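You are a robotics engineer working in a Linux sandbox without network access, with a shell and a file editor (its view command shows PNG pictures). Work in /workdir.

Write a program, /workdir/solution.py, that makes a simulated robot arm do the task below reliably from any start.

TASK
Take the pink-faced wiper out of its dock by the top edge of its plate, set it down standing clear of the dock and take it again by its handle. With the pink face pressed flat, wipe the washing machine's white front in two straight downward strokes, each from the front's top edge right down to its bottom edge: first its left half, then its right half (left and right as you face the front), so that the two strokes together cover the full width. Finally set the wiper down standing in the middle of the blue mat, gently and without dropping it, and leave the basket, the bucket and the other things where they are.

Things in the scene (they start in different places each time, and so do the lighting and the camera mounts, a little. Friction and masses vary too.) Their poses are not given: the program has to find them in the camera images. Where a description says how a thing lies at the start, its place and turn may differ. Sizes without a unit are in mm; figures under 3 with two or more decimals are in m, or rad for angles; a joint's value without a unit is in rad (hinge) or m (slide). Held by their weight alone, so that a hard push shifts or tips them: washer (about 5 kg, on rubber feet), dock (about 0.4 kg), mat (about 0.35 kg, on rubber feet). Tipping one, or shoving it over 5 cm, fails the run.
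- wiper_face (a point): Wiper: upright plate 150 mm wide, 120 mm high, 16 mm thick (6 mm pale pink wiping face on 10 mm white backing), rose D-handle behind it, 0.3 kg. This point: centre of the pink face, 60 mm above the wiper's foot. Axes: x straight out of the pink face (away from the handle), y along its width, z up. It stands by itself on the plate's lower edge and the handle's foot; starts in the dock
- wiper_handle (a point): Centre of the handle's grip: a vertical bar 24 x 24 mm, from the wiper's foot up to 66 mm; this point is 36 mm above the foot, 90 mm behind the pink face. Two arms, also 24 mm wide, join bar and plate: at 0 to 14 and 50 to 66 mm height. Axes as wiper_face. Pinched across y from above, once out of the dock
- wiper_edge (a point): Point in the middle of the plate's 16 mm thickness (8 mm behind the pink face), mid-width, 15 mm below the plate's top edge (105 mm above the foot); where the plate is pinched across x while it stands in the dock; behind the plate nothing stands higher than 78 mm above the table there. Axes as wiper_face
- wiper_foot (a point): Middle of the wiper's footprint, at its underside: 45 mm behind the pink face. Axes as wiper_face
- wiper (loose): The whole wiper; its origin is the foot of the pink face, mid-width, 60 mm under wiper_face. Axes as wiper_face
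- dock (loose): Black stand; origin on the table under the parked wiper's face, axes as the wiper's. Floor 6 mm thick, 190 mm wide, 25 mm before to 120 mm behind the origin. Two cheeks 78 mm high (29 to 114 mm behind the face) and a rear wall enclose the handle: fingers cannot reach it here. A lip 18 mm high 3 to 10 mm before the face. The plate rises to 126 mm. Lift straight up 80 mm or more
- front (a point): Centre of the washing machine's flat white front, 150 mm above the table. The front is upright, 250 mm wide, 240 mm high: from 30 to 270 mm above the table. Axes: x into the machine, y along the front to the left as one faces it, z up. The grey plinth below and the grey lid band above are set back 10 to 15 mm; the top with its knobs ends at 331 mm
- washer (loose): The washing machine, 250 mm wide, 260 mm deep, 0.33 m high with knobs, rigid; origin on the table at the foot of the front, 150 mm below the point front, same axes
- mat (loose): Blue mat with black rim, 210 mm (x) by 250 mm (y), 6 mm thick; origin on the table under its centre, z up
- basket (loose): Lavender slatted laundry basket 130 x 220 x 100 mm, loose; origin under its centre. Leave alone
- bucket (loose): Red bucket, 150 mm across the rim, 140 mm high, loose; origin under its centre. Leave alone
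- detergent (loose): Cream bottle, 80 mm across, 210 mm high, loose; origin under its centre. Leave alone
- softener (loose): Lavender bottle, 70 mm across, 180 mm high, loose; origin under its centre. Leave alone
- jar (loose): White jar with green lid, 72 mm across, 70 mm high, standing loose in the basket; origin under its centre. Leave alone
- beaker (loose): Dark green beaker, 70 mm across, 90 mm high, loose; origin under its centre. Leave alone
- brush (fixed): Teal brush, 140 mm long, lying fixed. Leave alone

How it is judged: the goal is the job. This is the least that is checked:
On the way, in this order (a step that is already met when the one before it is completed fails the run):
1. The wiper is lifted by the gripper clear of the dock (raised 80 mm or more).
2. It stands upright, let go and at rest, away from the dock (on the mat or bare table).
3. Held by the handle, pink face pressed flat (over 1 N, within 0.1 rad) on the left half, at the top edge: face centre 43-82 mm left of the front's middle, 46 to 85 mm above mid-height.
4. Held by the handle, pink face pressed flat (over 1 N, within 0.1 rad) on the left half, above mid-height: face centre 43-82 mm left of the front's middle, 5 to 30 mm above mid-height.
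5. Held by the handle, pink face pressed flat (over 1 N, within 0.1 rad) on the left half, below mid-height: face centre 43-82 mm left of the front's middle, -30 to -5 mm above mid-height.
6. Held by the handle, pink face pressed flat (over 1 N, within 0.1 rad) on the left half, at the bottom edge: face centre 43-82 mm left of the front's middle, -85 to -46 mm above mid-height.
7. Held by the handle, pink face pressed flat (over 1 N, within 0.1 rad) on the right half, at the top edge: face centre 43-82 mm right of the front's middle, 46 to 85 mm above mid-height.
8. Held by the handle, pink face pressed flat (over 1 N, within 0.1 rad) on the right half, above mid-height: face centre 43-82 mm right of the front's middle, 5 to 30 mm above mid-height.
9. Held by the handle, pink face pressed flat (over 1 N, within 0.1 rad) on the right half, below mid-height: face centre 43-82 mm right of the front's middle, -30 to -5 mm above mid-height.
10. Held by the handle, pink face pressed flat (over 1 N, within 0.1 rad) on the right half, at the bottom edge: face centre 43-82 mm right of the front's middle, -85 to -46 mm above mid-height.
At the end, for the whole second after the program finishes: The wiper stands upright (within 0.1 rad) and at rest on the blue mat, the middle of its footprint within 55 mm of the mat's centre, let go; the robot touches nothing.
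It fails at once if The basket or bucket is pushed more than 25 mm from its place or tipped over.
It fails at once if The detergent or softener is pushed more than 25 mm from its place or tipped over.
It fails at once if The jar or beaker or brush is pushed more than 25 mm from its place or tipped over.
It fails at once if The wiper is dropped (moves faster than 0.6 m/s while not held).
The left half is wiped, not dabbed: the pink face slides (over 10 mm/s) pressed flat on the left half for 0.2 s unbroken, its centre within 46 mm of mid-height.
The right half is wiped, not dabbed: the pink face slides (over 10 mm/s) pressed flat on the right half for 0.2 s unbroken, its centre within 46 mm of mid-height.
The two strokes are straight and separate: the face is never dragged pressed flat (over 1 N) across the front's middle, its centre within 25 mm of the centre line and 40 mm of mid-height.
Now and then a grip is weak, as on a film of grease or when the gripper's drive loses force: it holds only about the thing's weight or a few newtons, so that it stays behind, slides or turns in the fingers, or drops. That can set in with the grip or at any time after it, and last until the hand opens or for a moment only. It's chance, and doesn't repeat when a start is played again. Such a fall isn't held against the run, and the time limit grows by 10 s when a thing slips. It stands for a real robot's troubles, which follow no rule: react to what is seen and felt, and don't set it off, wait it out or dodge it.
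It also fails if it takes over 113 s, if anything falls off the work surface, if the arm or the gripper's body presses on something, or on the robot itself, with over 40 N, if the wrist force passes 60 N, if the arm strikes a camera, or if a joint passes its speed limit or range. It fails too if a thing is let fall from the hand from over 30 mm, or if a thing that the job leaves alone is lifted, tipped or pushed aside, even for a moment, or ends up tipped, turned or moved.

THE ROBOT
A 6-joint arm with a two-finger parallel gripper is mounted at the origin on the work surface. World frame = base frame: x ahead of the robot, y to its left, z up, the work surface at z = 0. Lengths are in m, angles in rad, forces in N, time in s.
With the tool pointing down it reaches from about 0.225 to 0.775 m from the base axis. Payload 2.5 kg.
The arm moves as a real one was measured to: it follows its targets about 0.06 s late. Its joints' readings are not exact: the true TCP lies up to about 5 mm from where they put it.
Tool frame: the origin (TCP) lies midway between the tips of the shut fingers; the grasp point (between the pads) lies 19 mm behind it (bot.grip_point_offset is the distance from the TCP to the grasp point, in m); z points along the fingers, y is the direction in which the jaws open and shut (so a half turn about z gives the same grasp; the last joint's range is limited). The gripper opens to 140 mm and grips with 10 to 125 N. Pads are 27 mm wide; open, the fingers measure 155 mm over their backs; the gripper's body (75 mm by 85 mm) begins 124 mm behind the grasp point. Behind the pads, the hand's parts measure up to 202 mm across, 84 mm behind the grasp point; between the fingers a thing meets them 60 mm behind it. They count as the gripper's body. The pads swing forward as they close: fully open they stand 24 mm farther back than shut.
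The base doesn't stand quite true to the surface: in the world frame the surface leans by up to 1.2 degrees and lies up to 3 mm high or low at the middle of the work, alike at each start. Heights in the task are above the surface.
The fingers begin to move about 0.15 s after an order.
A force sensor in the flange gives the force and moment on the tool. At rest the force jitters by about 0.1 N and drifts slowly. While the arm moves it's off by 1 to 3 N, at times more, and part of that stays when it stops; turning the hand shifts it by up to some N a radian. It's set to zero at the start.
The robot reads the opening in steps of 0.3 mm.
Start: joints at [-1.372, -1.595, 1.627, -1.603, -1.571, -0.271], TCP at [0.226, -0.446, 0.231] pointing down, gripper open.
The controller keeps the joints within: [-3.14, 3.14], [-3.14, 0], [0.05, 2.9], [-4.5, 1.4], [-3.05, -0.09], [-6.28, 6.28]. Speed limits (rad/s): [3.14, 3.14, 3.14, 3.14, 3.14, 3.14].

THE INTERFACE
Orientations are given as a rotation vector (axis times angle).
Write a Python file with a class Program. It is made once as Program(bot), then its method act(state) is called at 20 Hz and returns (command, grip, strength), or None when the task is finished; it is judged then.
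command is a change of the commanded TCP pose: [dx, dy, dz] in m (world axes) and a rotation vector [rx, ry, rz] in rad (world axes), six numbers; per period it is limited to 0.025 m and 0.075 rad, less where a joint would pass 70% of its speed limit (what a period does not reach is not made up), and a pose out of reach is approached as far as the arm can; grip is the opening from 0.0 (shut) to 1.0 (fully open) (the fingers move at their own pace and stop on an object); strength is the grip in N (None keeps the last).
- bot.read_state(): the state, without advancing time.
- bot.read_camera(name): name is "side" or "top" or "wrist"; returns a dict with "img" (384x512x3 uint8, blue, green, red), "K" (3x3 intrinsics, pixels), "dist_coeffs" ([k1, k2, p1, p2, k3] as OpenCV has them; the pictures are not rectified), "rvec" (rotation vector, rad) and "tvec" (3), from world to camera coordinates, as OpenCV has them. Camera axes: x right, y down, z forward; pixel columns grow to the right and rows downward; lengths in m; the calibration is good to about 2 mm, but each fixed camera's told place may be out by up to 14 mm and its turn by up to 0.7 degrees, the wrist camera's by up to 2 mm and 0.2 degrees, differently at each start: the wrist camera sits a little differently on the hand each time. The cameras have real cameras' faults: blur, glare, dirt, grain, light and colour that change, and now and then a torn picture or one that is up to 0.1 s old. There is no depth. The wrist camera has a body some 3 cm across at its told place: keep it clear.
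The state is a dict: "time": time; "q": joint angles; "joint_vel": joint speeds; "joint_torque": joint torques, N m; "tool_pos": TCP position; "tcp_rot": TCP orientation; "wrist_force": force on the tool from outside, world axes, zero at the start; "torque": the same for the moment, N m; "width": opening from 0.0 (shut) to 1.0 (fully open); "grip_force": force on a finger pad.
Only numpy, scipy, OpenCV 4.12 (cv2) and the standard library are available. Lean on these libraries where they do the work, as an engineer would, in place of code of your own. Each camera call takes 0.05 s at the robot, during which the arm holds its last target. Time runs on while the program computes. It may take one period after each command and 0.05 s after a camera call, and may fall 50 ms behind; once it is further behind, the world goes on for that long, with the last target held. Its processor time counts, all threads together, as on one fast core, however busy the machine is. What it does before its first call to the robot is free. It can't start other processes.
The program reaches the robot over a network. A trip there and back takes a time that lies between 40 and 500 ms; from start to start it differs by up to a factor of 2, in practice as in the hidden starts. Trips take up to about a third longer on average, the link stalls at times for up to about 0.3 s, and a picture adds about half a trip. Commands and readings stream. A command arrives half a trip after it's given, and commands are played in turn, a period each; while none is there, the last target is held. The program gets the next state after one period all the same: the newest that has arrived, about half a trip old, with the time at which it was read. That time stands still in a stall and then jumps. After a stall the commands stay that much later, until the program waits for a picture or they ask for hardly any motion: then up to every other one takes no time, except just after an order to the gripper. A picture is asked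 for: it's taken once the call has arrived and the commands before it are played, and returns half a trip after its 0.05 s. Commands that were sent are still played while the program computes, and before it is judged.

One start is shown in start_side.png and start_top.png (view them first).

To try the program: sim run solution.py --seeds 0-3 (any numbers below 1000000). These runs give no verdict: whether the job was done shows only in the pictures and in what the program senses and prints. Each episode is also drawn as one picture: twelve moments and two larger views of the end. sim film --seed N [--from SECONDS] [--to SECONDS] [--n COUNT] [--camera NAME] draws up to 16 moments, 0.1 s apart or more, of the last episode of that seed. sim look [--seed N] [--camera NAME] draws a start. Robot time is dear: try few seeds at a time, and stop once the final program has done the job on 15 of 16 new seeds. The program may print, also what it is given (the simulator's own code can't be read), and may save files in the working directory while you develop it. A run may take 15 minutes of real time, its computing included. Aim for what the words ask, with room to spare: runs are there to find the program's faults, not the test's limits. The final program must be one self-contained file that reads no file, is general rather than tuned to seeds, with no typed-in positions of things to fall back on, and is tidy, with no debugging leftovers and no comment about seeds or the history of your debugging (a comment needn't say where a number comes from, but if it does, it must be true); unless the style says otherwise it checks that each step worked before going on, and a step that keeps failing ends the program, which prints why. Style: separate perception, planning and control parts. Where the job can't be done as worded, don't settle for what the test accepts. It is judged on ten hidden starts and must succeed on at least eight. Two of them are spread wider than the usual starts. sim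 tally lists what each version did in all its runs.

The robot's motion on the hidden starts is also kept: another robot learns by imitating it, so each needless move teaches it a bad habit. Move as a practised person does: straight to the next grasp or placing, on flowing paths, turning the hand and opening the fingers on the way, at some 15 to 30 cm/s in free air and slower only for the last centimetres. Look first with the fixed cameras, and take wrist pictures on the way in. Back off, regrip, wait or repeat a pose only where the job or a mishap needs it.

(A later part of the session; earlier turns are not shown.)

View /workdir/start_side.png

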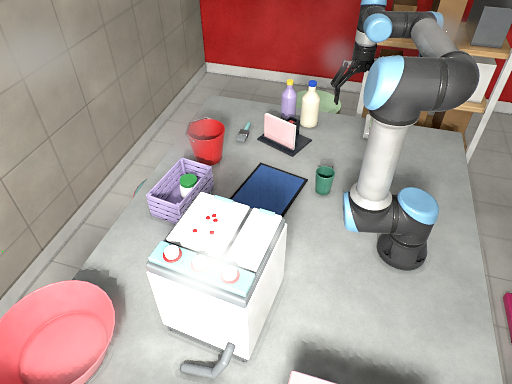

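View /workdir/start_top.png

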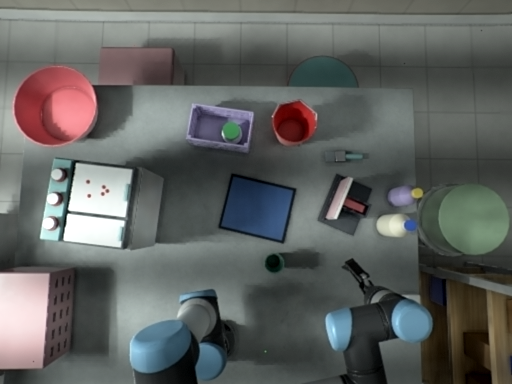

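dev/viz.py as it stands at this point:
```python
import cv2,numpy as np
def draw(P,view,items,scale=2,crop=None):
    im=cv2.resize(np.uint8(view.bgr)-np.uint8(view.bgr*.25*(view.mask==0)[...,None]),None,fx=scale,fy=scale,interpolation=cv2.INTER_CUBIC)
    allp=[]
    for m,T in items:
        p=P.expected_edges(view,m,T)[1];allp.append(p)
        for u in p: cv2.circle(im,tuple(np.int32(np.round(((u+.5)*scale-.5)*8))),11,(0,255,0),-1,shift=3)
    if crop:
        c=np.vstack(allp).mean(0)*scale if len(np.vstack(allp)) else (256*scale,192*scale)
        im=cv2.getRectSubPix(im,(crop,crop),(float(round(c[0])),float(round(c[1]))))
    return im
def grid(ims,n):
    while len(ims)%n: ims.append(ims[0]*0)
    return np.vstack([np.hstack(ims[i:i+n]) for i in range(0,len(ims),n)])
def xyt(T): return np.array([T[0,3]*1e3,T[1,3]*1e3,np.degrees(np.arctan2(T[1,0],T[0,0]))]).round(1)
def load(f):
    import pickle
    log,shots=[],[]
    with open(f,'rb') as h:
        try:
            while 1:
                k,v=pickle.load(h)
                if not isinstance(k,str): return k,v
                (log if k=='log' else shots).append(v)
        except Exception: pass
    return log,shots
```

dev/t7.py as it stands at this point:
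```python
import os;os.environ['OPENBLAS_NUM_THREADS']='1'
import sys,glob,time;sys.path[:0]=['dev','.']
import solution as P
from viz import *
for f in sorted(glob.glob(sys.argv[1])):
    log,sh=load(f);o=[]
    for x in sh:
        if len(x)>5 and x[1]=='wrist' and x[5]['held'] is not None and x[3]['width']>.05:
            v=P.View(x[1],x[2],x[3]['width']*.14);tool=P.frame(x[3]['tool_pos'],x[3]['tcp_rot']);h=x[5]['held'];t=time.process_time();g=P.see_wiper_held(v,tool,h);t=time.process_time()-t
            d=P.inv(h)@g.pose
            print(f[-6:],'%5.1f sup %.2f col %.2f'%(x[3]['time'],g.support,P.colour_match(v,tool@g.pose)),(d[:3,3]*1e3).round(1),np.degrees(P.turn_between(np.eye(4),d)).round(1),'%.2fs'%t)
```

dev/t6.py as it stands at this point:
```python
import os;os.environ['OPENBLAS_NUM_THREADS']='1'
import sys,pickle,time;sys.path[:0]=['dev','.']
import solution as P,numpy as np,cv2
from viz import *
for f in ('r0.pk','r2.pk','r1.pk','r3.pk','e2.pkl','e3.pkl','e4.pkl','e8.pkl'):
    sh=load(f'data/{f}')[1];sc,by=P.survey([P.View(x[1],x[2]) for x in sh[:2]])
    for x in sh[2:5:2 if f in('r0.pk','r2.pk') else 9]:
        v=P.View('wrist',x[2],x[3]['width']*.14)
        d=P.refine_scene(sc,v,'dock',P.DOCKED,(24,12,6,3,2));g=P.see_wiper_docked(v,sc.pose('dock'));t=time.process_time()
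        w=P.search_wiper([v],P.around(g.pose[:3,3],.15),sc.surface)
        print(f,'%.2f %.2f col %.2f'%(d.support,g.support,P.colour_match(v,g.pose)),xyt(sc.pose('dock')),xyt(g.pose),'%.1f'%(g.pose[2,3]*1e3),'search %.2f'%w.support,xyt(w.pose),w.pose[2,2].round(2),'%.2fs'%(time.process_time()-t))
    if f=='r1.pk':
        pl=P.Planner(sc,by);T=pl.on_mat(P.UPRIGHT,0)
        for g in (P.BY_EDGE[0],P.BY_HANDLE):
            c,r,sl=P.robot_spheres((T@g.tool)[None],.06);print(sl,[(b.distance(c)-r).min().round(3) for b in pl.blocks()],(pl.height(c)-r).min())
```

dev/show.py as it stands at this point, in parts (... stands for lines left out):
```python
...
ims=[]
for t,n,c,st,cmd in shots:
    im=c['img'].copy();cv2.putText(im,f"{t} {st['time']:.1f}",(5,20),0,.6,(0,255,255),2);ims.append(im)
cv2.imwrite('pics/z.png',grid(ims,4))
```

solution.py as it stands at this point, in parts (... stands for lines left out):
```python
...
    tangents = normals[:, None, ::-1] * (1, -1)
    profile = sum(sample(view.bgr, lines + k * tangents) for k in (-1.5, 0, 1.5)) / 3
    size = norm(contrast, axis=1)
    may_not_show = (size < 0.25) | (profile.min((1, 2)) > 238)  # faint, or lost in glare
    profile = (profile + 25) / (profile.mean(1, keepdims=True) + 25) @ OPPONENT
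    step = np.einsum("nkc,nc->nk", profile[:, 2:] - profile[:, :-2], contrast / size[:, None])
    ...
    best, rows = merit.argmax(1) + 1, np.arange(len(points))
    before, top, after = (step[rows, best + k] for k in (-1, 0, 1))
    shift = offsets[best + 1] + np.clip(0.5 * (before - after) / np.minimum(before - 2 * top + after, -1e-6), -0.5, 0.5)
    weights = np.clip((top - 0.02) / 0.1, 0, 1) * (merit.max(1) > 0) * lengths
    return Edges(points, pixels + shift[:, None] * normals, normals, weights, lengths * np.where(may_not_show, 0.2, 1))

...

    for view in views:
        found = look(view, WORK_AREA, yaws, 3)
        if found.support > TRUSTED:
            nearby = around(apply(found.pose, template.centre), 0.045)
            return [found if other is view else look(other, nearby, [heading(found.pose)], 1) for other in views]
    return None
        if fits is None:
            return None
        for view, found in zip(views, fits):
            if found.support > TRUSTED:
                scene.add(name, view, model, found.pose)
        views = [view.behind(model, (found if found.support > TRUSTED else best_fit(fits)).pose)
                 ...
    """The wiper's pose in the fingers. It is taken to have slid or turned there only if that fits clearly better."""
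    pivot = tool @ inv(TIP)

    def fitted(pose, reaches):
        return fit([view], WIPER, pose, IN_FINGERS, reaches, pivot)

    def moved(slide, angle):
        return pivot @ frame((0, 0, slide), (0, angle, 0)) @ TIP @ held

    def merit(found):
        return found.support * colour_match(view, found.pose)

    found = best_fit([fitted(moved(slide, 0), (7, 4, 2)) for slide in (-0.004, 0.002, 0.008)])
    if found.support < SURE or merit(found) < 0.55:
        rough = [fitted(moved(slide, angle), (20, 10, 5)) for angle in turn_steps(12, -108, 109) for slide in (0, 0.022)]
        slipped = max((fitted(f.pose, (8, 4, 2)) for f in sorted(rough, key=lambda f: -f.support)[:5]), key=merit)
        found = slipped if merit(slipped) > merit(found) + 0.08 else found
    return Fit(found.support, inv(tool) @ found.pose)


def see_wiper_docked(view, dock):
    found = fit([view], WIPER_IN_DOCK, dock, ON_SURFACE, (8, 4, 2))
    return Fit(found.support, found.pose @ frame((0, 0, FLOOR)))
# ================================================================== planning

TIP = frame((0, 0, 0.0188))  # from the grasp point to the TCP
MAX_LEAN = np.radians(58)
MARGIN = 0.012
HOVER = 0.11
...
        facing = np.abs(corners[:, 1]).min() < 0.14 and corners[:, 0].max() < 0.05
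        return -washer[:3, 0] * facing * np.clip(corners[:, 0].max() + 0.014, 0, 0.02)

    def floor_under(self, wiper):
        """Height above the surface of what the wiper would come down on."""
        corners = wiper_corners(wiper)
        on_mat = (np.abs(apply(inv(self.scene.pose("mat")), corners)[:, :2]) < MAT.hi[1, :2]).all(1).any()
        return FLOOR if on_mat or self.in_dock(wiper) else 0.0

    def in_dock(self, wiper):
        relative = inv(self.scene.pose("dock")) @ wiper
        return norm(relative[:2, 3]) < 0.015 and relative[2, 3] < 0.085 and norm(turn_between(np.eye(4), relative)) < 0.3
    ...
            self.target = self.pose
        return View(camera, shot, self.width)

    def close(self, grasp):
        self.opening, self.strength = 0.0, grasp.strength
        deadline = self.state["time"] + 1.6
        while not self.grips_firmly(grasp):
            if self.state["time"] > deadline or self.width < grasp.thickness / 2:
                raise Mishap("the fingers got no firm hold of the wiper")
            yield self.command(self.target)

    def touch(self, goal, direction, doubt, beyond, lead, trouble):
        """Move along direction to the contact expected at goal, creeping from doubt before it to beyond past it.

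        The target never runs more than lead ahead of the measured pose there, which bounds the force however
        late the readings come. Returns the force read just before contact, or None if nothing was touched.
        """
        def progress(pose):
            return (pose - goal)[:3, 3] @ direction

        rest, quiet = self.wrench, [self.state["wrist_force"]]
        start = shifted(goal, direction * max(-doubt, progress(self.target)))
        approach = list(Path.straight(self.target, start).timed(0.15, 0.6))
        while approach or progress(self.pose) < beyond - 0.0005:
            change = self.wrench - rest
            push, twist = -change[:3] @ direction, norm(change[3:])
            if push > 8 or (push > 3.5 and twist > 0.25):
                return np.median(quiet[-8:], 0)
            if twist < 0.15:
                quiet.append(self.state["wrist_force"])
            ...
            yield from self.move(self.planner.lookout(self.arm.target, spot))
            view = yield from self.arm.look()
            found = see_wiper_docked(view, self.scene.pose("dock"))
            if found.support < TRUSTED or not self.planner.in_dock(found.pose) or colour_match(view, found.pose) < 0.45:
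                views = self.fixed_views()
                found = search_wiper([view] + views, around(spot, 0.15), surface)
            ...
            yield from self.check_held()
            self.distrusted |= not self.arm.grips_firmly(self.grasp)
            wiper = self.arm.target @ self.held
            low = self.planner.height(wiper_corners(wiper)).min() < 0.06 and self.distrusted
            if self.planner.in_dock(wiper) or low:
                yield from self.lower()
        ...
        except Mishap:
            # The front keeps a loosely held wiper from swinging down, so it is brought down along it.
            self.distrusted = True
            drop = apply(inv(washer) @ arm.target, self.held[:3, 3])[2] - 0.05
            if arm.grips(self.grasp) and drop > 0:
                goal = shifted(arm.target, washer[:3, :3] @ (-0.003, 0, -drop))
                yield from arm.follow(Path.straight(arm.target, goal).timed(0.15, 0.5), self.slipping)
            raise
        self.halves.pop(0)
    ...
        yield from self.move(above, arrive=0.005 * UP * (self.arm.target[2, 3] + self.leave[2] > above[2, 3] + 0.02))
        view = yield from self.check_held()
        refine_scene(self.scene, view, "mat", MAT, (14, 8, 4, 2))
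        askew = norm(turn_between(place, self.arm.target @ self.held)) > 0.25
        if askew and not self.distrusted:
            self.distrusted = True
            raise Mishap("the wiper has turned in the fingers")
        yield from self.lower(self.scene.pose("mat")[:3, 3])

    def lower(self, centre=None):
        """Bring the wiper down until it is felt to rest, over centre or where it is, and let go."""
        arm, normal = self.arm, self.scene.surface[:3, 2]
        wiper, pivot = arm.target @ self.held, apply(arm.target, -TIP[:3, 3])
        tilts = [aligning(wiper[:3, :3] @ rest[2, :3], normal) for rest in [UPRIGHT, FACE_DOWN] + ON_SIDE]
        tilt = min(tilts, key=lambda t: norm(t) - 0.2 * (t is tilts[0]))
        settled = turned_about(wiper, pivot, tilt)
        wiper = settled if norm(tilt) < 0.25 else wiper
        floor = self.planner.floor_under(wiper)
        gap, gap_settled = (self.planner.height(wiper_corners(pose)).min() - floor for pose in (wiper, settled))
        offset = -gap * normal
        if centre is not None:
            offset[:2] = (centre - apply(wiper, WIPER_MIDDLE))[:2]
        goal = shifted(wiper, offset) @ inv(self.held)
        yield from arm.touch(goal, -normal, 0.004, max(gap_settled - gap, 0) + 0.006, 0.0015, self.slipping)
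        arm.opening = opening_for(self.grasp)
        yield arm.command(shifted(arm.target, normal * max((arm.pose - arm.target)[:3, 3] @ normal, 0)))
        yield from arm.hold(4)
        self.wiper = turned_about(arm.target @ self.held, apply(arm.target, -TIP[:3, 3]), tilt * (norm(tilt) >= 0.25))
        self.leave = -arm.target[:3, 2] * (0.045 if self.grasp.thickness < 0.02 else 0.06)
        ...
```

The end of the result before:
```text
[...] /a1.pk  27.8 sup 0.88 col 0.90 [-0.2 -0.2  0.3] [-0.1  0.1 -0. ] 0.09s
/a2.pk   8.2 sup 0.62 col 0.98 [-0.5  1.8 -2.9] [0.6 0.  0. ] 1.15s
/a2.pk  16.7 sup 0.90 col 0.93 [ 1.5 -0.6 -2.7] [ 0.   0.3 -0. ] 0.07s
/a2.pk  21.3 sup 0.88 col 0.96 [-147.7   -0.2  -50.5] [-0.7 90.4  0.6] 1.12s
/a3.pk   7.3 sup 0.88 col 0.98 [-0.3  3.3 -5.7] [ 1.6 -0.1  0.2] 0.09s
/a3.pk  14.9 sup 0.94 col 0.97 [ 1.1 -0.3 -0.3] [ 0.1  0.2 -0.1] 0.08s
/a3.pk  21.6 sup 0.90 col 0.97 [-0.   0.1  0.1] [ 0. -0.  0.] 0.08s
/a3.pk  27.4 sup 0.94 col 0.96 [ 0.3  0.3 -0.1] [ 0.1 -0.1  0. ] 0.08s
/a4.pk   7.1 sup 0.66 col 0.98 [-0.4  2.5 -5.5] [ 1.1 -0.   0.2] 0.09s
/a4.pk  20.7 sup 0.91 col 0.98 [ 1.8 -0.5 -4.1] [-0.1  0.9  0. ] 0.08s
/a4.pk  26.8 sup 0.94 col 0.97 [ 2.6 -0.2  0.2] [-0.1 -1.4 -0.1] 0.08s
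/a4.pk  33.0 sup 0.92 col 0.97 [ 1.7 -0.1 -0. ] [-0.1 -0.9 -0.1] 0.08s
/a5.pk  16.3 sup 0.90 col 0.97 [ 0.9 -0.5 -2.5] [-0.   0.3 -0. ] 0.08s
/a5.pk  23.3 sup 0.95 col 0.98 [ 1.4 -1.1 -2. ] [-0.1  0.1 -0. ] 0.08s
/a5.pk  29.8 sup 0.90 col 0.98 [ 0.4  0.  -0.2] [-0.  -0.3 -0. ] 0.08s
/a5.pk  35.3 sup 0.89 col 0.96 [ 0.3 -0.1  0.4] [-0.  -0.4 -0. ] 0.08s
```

```bash
cd /workdir; cat > dev/t8.py <<'E'
import sys;sys.path[:0]=['dev','.']
import solution as P
from viz import *
ims=[]
for f,t in((0,11.6),(2,8.2),(0,47.5),(4,7.1)):
    x=min(load(f'data/keep/a{f}.pk')[1],key=lambda x:abs(x[3]['time']-t))
    v=P.View(x[1],x[2],x[3]['width']*.14);tool=P.frame(x[3]['tool_pos'],x[3]['tcp_rot']);T=tool@P.see_wiper_held(v,tool,x[5]['held']).pose
    e=P.find_edges(v,P.WIPER,T,3);er,_=P.edge_errors(v,v.pose,e,T);m=e.weights*np.exp(-.5*(er/1.5)**2)
    im=cv2.resize(np.uint8(v.bgr),None,fx=3,fy=3,interpolation=cv2.INTER_CUBIC)
    for p,a,b in zip(v.project(P.apply(T,e.points)),m,e.owed): cv2.circle(im,np.int32(np.round(p*3+1)),int(1+3*max(a,b)),(0,200,0) if a>.6*b else (0,0,0),1)
    ims.append(im[:900,430:1400] if t<40 else im[:900,280:1250])
cv2.imwrite('pics/z.png',grid(ims,2))
E
python3 dev/t8.py
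```

View /workdir/pics/z.png

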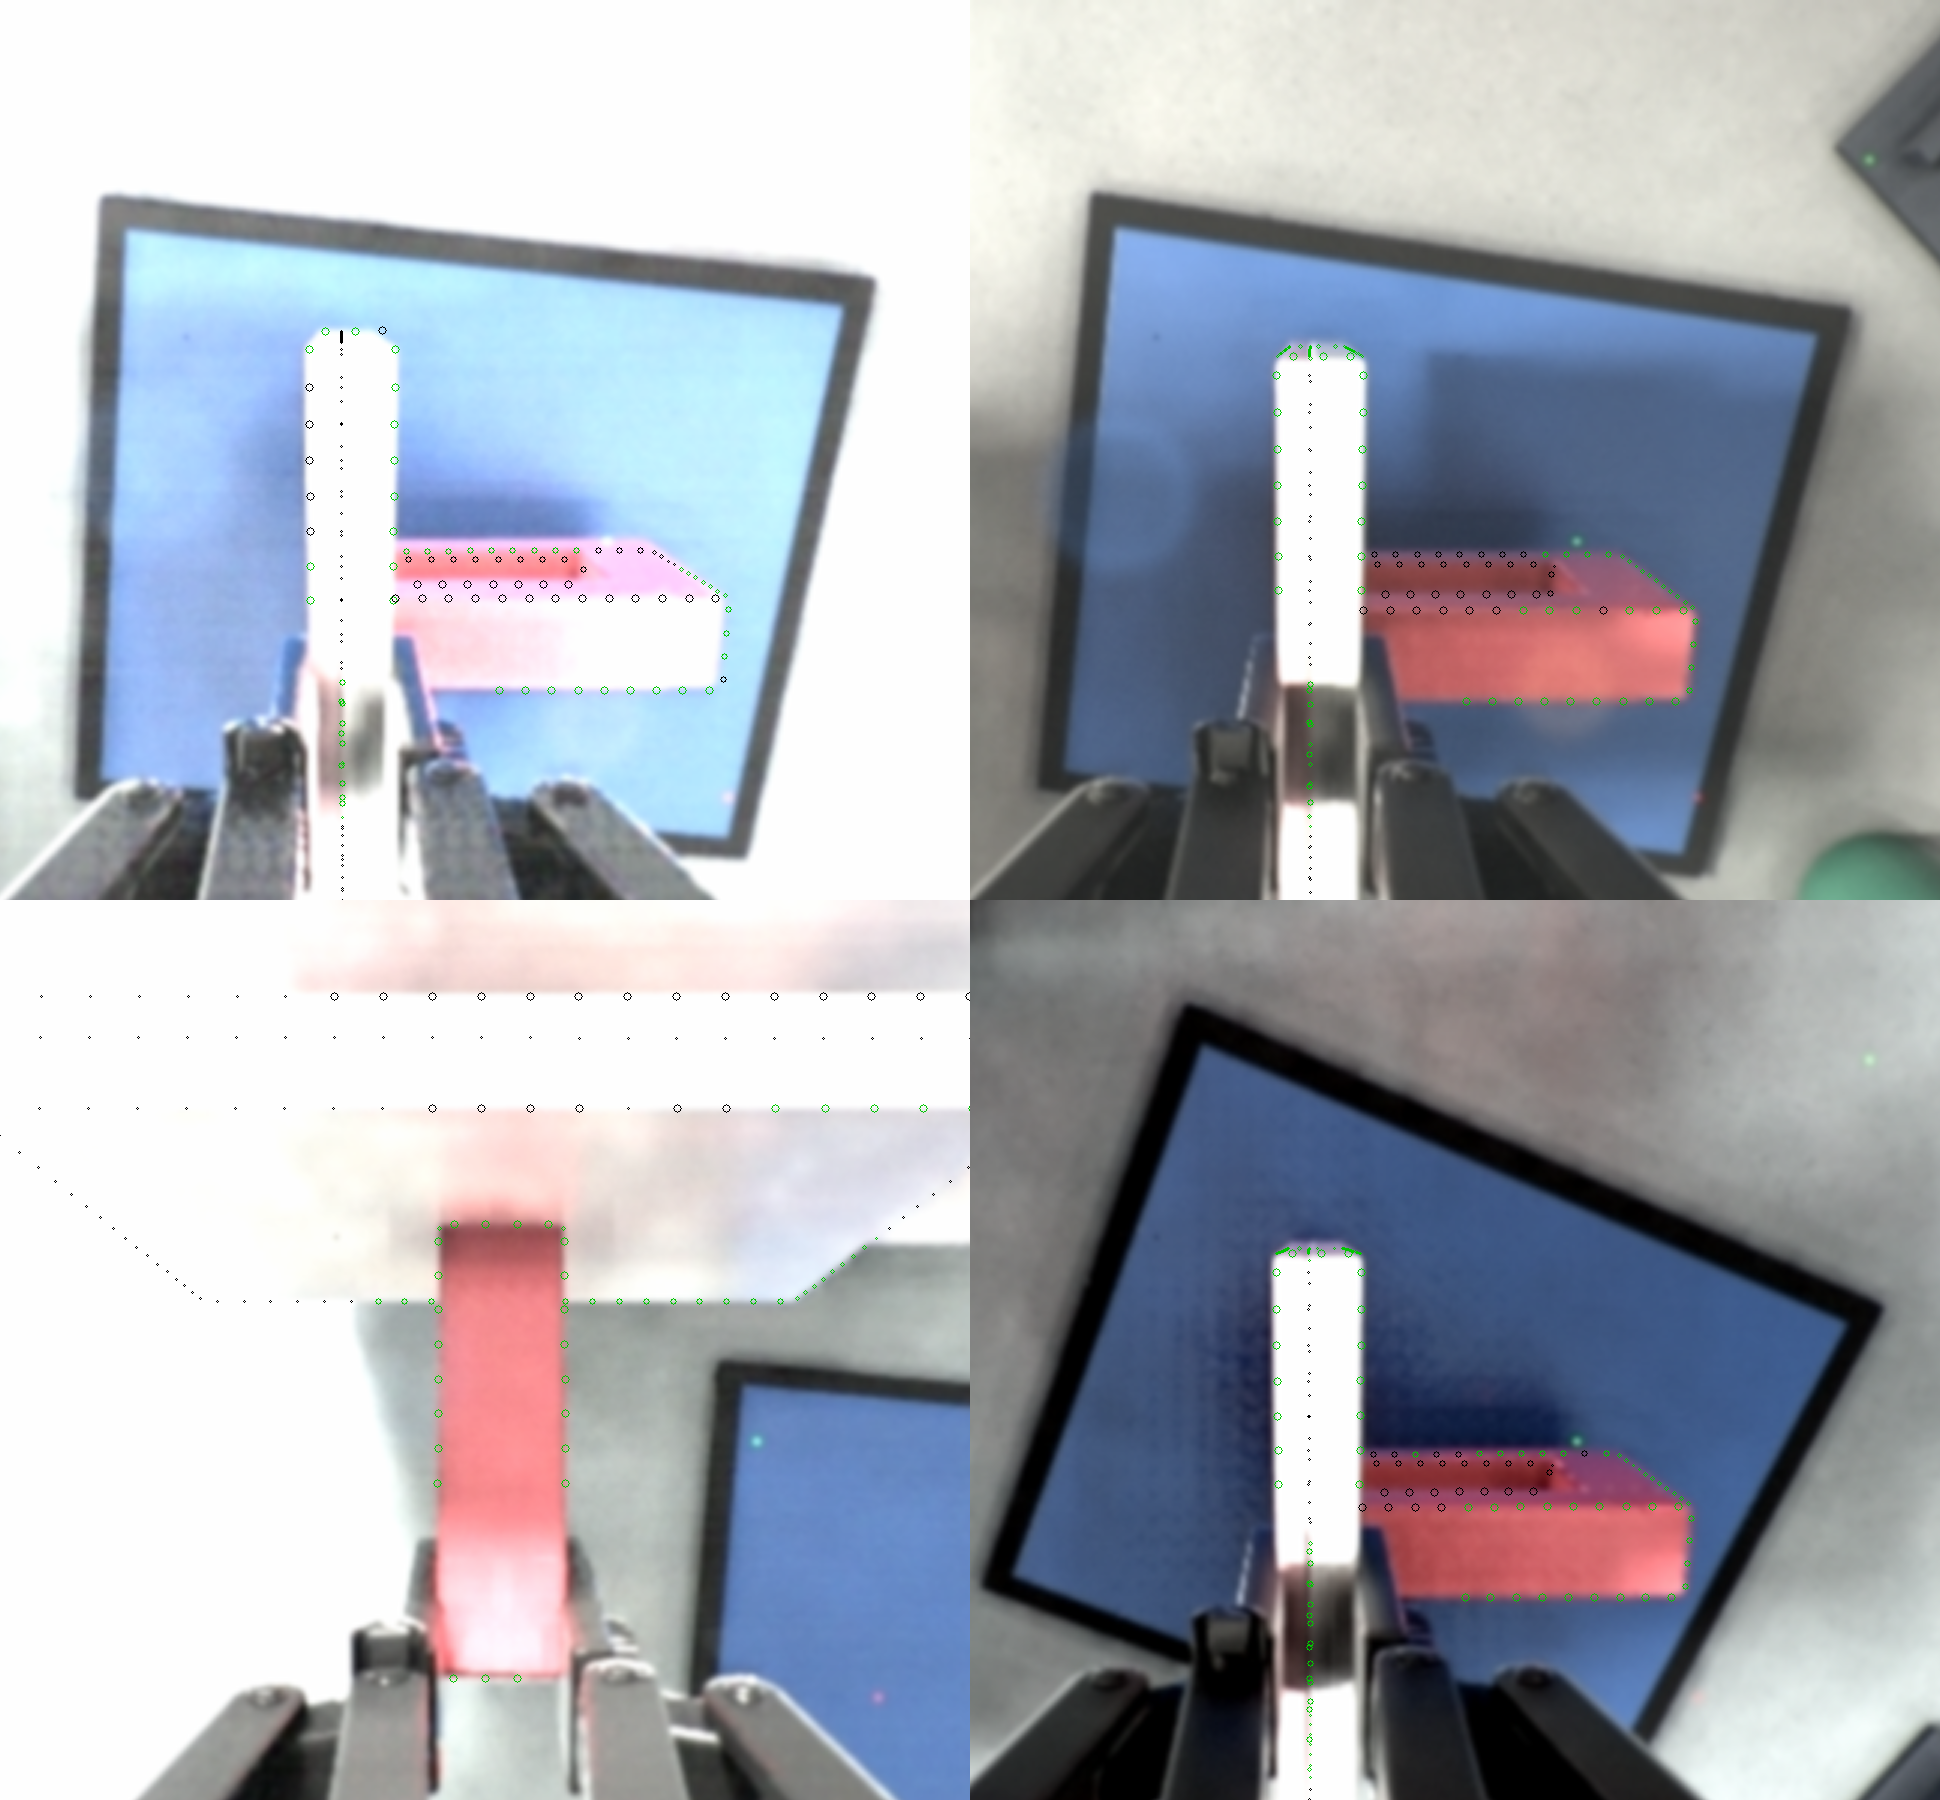

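```bash
cd /workdir; python3 - <<'E'
s=open('solution.py').read()
def rep(a,b):
    global s
    assert s.count(a)==1,(s.count(a),a)
    s=s.replace(a,b)
rep("(size < 0.25) | (profile.min((1, 2)) > 238)  # faint, or lost in glare","(size < 0.4) | (profile.min((1, 2)) > 215)  # faint, or lost in glare")
rep("* (merit.max(1) > 0) * lengths","* (merit.max(1) > 0) * lengths * np.where(size < 0.4, 0.6, 1)")
a=s.index("    def fitted(pose, reaches):");b=s.index("def see_wiper_docked")
s=s[:a]+'''    def fitted(pose, reaches):
        return fit([view], WIPER, pose, IN_FINGERS, reaches, pivot)

    def moved(slide, angle):
        return pivot @ frame((0, 0, slide), (0, angle, 0)) @ TIP @ held

    def judged(found):
        return Fit(found.support * colour_match(view, found.pose), found.pose)

    found = judged(best_fit([fitted(moved(slide, 0), (7, 4, 2)) for slide in (-0.004, 0.002, 0.008)]))
    if found.support < SURE:
        rough = [fitted(moved(slide, angle), (20, 10, 5)) for angle in turn_steps(12, -108, 109) for slide in (0, 0.022)]
        slipped = best_fit([judged(fitted(f.pose, (8, 4, 2))) for f in sorted(rough, key=lambda f: -f.support)[:5]])
        found = slipped if slipped.support > found.support + 0.08 else found
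    return Fit(found.support, inv(tool) @ found.pose)


'''+s[b:]
a=s.index("    def close(self, grasp):");b=s.index("    def touch(")
s=s[:a]+'''    def close(self, grasp):
        """Shut the fingers on the wiper; if the grip feels weak, let go and shut them again."""
        for _ in range(3):
            self.opening, self.strength = 0.0, grasp.strength
            deadline, met = self.state["time"] + 1.8, False
            while self.state["time"] < deadline and self.width > grasp.thickness / 2:
                if self.grips_firmly(grasp):
                    return
                if self.grips(grasp) and not met:
                    deadline, met = self.state["time"] + 0.3, True
                yield self.command(self.target)
            missed = not self.grips(grasp)
            yield from self.release(grasp)
            while self.width < grasp.thickness + 0.01 and self.state["time"] < deadline + 1.5:
                yield self.command(self.target)
            if missed:
                break
        raise Mishap("the fingers got no firm hold of the wiper")

    def release(self, grasp):
        """Open the fingers, staying put until they have begun to move."""
        self.opening = opening_for(grasp)
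        yield from self.hold(5)

'''+s[b:]
rep('''        while approach or progress(self.pose) < beyond - 0.0005:
''','''        deadline = self.state["time"] + len(approach) * PERIOD + (doubt + beyond) / 0.003 + 1
        while (approach or progress(self.pose) < beyond - 0.0005) and self.state["time"] < deadline:
''')
rep('''            if found.support > TRUSTED:
                self.wiper, self.just_seen = found.pose, True''','''            if found.support > TRUSTED and colour_match(view, found.pose) > 0.5:
                self.wiper, self.just_seen = found.pose, True''')
rep('''            if found.support > TRUSTED:
                self.held = found.pose''','''            if found.support > 0.35:
                self.held = found.pose''')
rep("colour_match(view, found.pose) < 0.45","colour_match(view, found.pose) < 0.5")
rep(".min() < 0.06 and self.distrusted",".min() < 0.075 and self.distrusted")
rep("self.held[:3, 3])[2] - 0.05","self.held[:3, 3])[2] - 0.06")
rep(".timed(0.15, 0.5), self.slipping)",".timed(0.12, 0.5), self.slipping)")
a=s.index("        askew = norm(");
s=s[:a]+'''        yield from self.lower(self.scene.pose("mat")[:3, 3])

    def lower(self, centre=None):
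        """Bring the wiper down until it is felt to rest, over centre or where it is, and let go."""
        planner, arm, normal = self.planner, self.arm, self.scene.surface[:3, 2]
        goal = planner.landing(arm.target, self.held, centre)
        if norm(turn_between(arm.target, goal)) > 0.12:
            yield from arm.follow(planner.roll(arm.target, goal, self.held), self.slipping)
            yield from self.check_held()
            goal = planner.landing(arm.target, self.held, centre, most_turn=0.15)
        # If the wiper has slid less than it seemed to, or gives way in the fingers, it comes to rest lower.
        beyond = np.clip(planner.gap(goal @ inv(self.grasp.tool)), 0, 0.03) + 0.008
        yield from arm.touch(goal, -normal, 0.0045, beyond, 0.0015, self.slipping)
        arm.opening = opening_for(self.grasp)
        yield arm.command(shifted(arm.target, normal * max((arm.pose - arm.target)[:3, 3] @ normal, 0)))
        yield from arm.hold(4)
        self.wiper = planner.settled(arm.target @ self.held)
        self.leave = -arm.target[:3, 2] * (0.045 if self.grasp.thickness < 0.02 else 0.06)
        self.grasp, self.just_seen = None, False
'''
a=s.index("    def floor_under");b=s.index("    def in_dock")
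s=s[:a]+'''    def gap(self, wiper):
        """Height of the wiper's lowest corner above what it would come down on."""
        corners = wiper_corners(wiper)
        on_mat = (np.abs(apply(inv(self.scene.pose("mat")), corners)[:, :2]) < MAT.hi[1, :2]).all(1).any()
        return self.height(corners).min() - (FLOOR if on_mat or self.in_dock(wiper) else 0.0)

    def ways_to_rest(self, wiper):
        """The wiper rolled over its lowest edge onto each side it can rest on, the nearest first, upright favoured."""
        normal, corners = self.scene.surface[:3, 2], wiper_corners(wiper)
        edge = corners[self.height(corners) < self.height(corners).min() + 0.005].mean(0)
        tilts = [aligning(wiper[:3, :3] @ rest[2, :3], normal) for rest in [UPRIGHT, FACE_DOWN] + ON_SIDE]
        rolled = [turned_about(wiper, edge, tilt) for tilt in sorted(tilts, key=lambda t: norm(t) - 0.4 * (t is tilts[0]))]
        return [shifted(pose, -self.gap(pose) * normal) for pose in rolled]

    def settled(self, wiper):
        return min(self.ways_to_rest(wiper), key=lambda pose: norm(turn_between(wiper, pose)))

    def landing(self, hand, held, centre=None, most_turn=1.4):
        """The tool pose at which the held wiper rests, over centre or where it is; unturned if no way to rest fits."""
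        wiper = hand @ held
        for pose in self.ways_to_rest(wiper) + [shifted(wiper, -self.gap(wiper) * self.scene.surface[:3, 2])]:
            if centre is not None:
                pose = shifted(pose, (centre - apply(pose, WIPER_MIDDLE)) * (1, 1, 0))
                pose = shifted(pose, -self.gap(pose) * UP)
            tool, turn = pose @ inv(held), norm(turn_between(wiper, pose))
            if turn < 0.12 or (turn < most_turn and np.isfinite(self.pose_cost(tool[None])[0])):
                return tool

    def roll(self, start, goal, held, clearance=0.012):
        """Timed poses that turn the hand to goal while the wiper's lowest edge stays just off the floor."""
        tools = Path.straight(start, shifted(goal, clearance * UP)).timed(0.15, 0.5)
        return [shifted(tool, UP * np.clip(clearance - self.gap(tool @ held), 0, 0.002 * k)) for k, tool in enumerate(tools)]

'''+s[b:]
rep("MAX_LEAN = np.radians(58)","MAX_LEAN = np.radians(60)")
open('solution.py','w').write(s)
E
python3 dev/t7.py 'data/keep/a[024].pk'; python3 dev/t6.py 2>&1 | head -0; python3 dev/t5.py | cut -c1-40
cat > dev/t9.py <<'E'
import sys,glob;sys.path[:0]=['dev','.']
import solution as P
from viz import *
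ims=[]
for f in sorted(glob.glob(sys.argv[1])):
    log,sh=load(f)
    if log[-1][0]!='end': continue
    F=log[-1][3]['washer'];st=[l for l in log if l[0]=='stroke']
    for x in sh:
        if x[1]=='wrist' and x[5]['held'] is not None:
            tool=P.frame(x[3]['tool_pos'],x[3]['tcp_rot']);w=P.inv(F)@tool@x[5]['held']
            if abs(w[0,3]+.036)<.01 and w[2,3]>.14:
                v=P.View(x[1],x[2],x[3]['width']*.14);h=P.see_wiper_held(v,tool,x[5]['held']).pose;v=v.behind(P.WIPER,tool@h)
                g=P.fit([v],P.WASHER,F,np.array([.004,.004,.001,.002,.002,.01]),(8,4,2),F);d=P.inv(F)@g.pose
                print(f[-6:],'side %+.0f sup %.2f'%(w[1,3]*1e3,g.support),xyt(d));ims.append(draw(P,v,[(P.WASHER,F)],1.25))
cv2.imwrite('pics/z.png',grid(ims[:12],3))
E
python3 dev/t9.py 'data/keep/a*.pk'
```

View /workdir/pics/z.png

```text
/a0.pk  11.6 sup 0.49 col 0.84 [-0.9  0.9 -2.5] [2.4 0.  0.1] 1.29s
/a0.pk  19.6 sup 0.66 col 0.97 [ -1.4  -0.6 -13.4] [-0.   5.2  0. ] 0.09s
/a0.pk  20.6 sup 0.84 col 0.99 [-47.7   0.1 -49.6] [-0.2 38.3  0.4] 1.18s
/a0.pk  29.9 sup 0.85 col 0.90 [ 1.1 -0.9  0.5] [-0.   0.2 -0. ] 0.08s
/a0.pk  38.1 sup 0.41 col 0.85 [ 2.1 -0.9 -1.8] [ 0.  -0.8  0. ] 1.16s
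/a0.pk  38.7 sup 0.41 col 0.85 [ 2.1 -0.9 -1.7] [ 0.  -0.8 -0. ] 1.13s
/a0.pk  39.4 sup 0.41 col 0.85 [ 2.2 -0.9 -1.9] [ 0.  -0.8  0. ] 1.08s
/a0.pk  40.5 sup 0.46 col 0.84 [  0.6  -0.2 -10.3] [ 0.   4.4 -0. ] 1.03s
/a0.pk  47.5 sup 0.60 col 0.97 [ 1.8 -0.7 -4. ] [-0.   0.2  0. ] 0.99s
/a0.pk  53.8 sup 0.64 col 0.98 [-0.4 -0.  -0. ] [ 0.   0.3 -0. ] 0.06s
/a0.pk  59.5 sup 0.65 col 0.97 [-0.6  0.1 -0.8] [-0.   0.5  0. ] 0.06s
/a2.pk   8.2 sup 0.69 col 0.98 [-0.4  2.4 -3. ] [0.9 0.  0. ] 0.10s
/a2.pk  16.7 sup 0.84 col 0.93 [ 1.5 -0.6 -2.6] [ 0.   0.3 -0. ] 0.08s
/a2.pk  21.3 sup 0.88 col 0.97 [-147.7   -0.2  -50.2] [-0.8 90.5  0.5] 1.18s
/a4.pk   7.1 sup 0.73 col 0.98 [-0.4  3.3 -5.7] [ 1.5 -0.   0.2] 0.10s
/a4.pk  20.7 sup 0.89 col 0.98 [ 1.8 -0.5 -4. ] [-0.1  0.9  0. ] 0.09s
/a4.pk  26.8 sup 0.93 col 0.97 [ 2.6 -0.1  0.3] [-0.1 -1.4 -0.1] 0.10s
/a4.pk  33.0 sup 0.89 col 0.97 [ 1.7 -0.   0.1] [-0.  -0.9 -0.1] 0.09s
0 6 0 0.93 0.07 True 0 True 1.50s z231 c
1 6 0 0.93 0.06 True 0 True 1.55s z231 c
2 6 0 0.93 0.06 True -0 True 2.00s z231 
3 5 0 1.02 0.06 True 0 True 1.50s z231 c
4 6 0 1.04 0.06 True 0 True 1.40s z231 c
5 6 0 1.05 0.07 True 0 True 1.70s z231 c
6 5 0 0.85 0.06 True -0 True 1.75s z231 
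7 6 0 0.94 0.07 True -0 True 1.75s z231 
8 6 0 0.93 0.07 True 0 True 1.75s z231 c
[28.06 27.   24.66 21.5  18.82 18.41 14.
9 6 0 1.06 0.06 True 0 True 2.15s z231 c
10 6 0 0.91 0.06 True 0 True 1.90s z231 
11 5 0 1.36 0.07 True 0 True 1.60s z231 
12 6 0 1.02 0.06 True 0 True 1.50s z231 
13 6 0 0.92 0.06 True 0 True 1.35s z231 
/a0.pk side +60 sup 0.24 [-0.1  0.6  0. ]
/a0.pk side -60 sup 0.03 [-0.9 -0.   0. ]
/a1.pk side +60 sup 0.38 [ 3.2 -2.5  0. ]
/a1.pk side -60 sup 0.42 [ 2.6 -1.1 -0.1]
/a3.pk side +60 sup 0.03 [1.6 0.  0.1]
/a3.pk side -60 sup 0.20 [ 1.3  1.6 -0. ]
/a4.pk side +60 sup 0.28 [3.5 0.3 0.1]
/a4.pk side +60 sup 0.31 [ 3.9 -0.2  0.1]
/a4.pk side -60 sup 0.11 [ 3.2 -0.3 -0.1]
/a5.pk side +60 sup 0.06 [ 0.1 -1.5 -0.1]
/a5.pk side -60 sup 0.35 [ 3.4 -0.5 -0.1]
```

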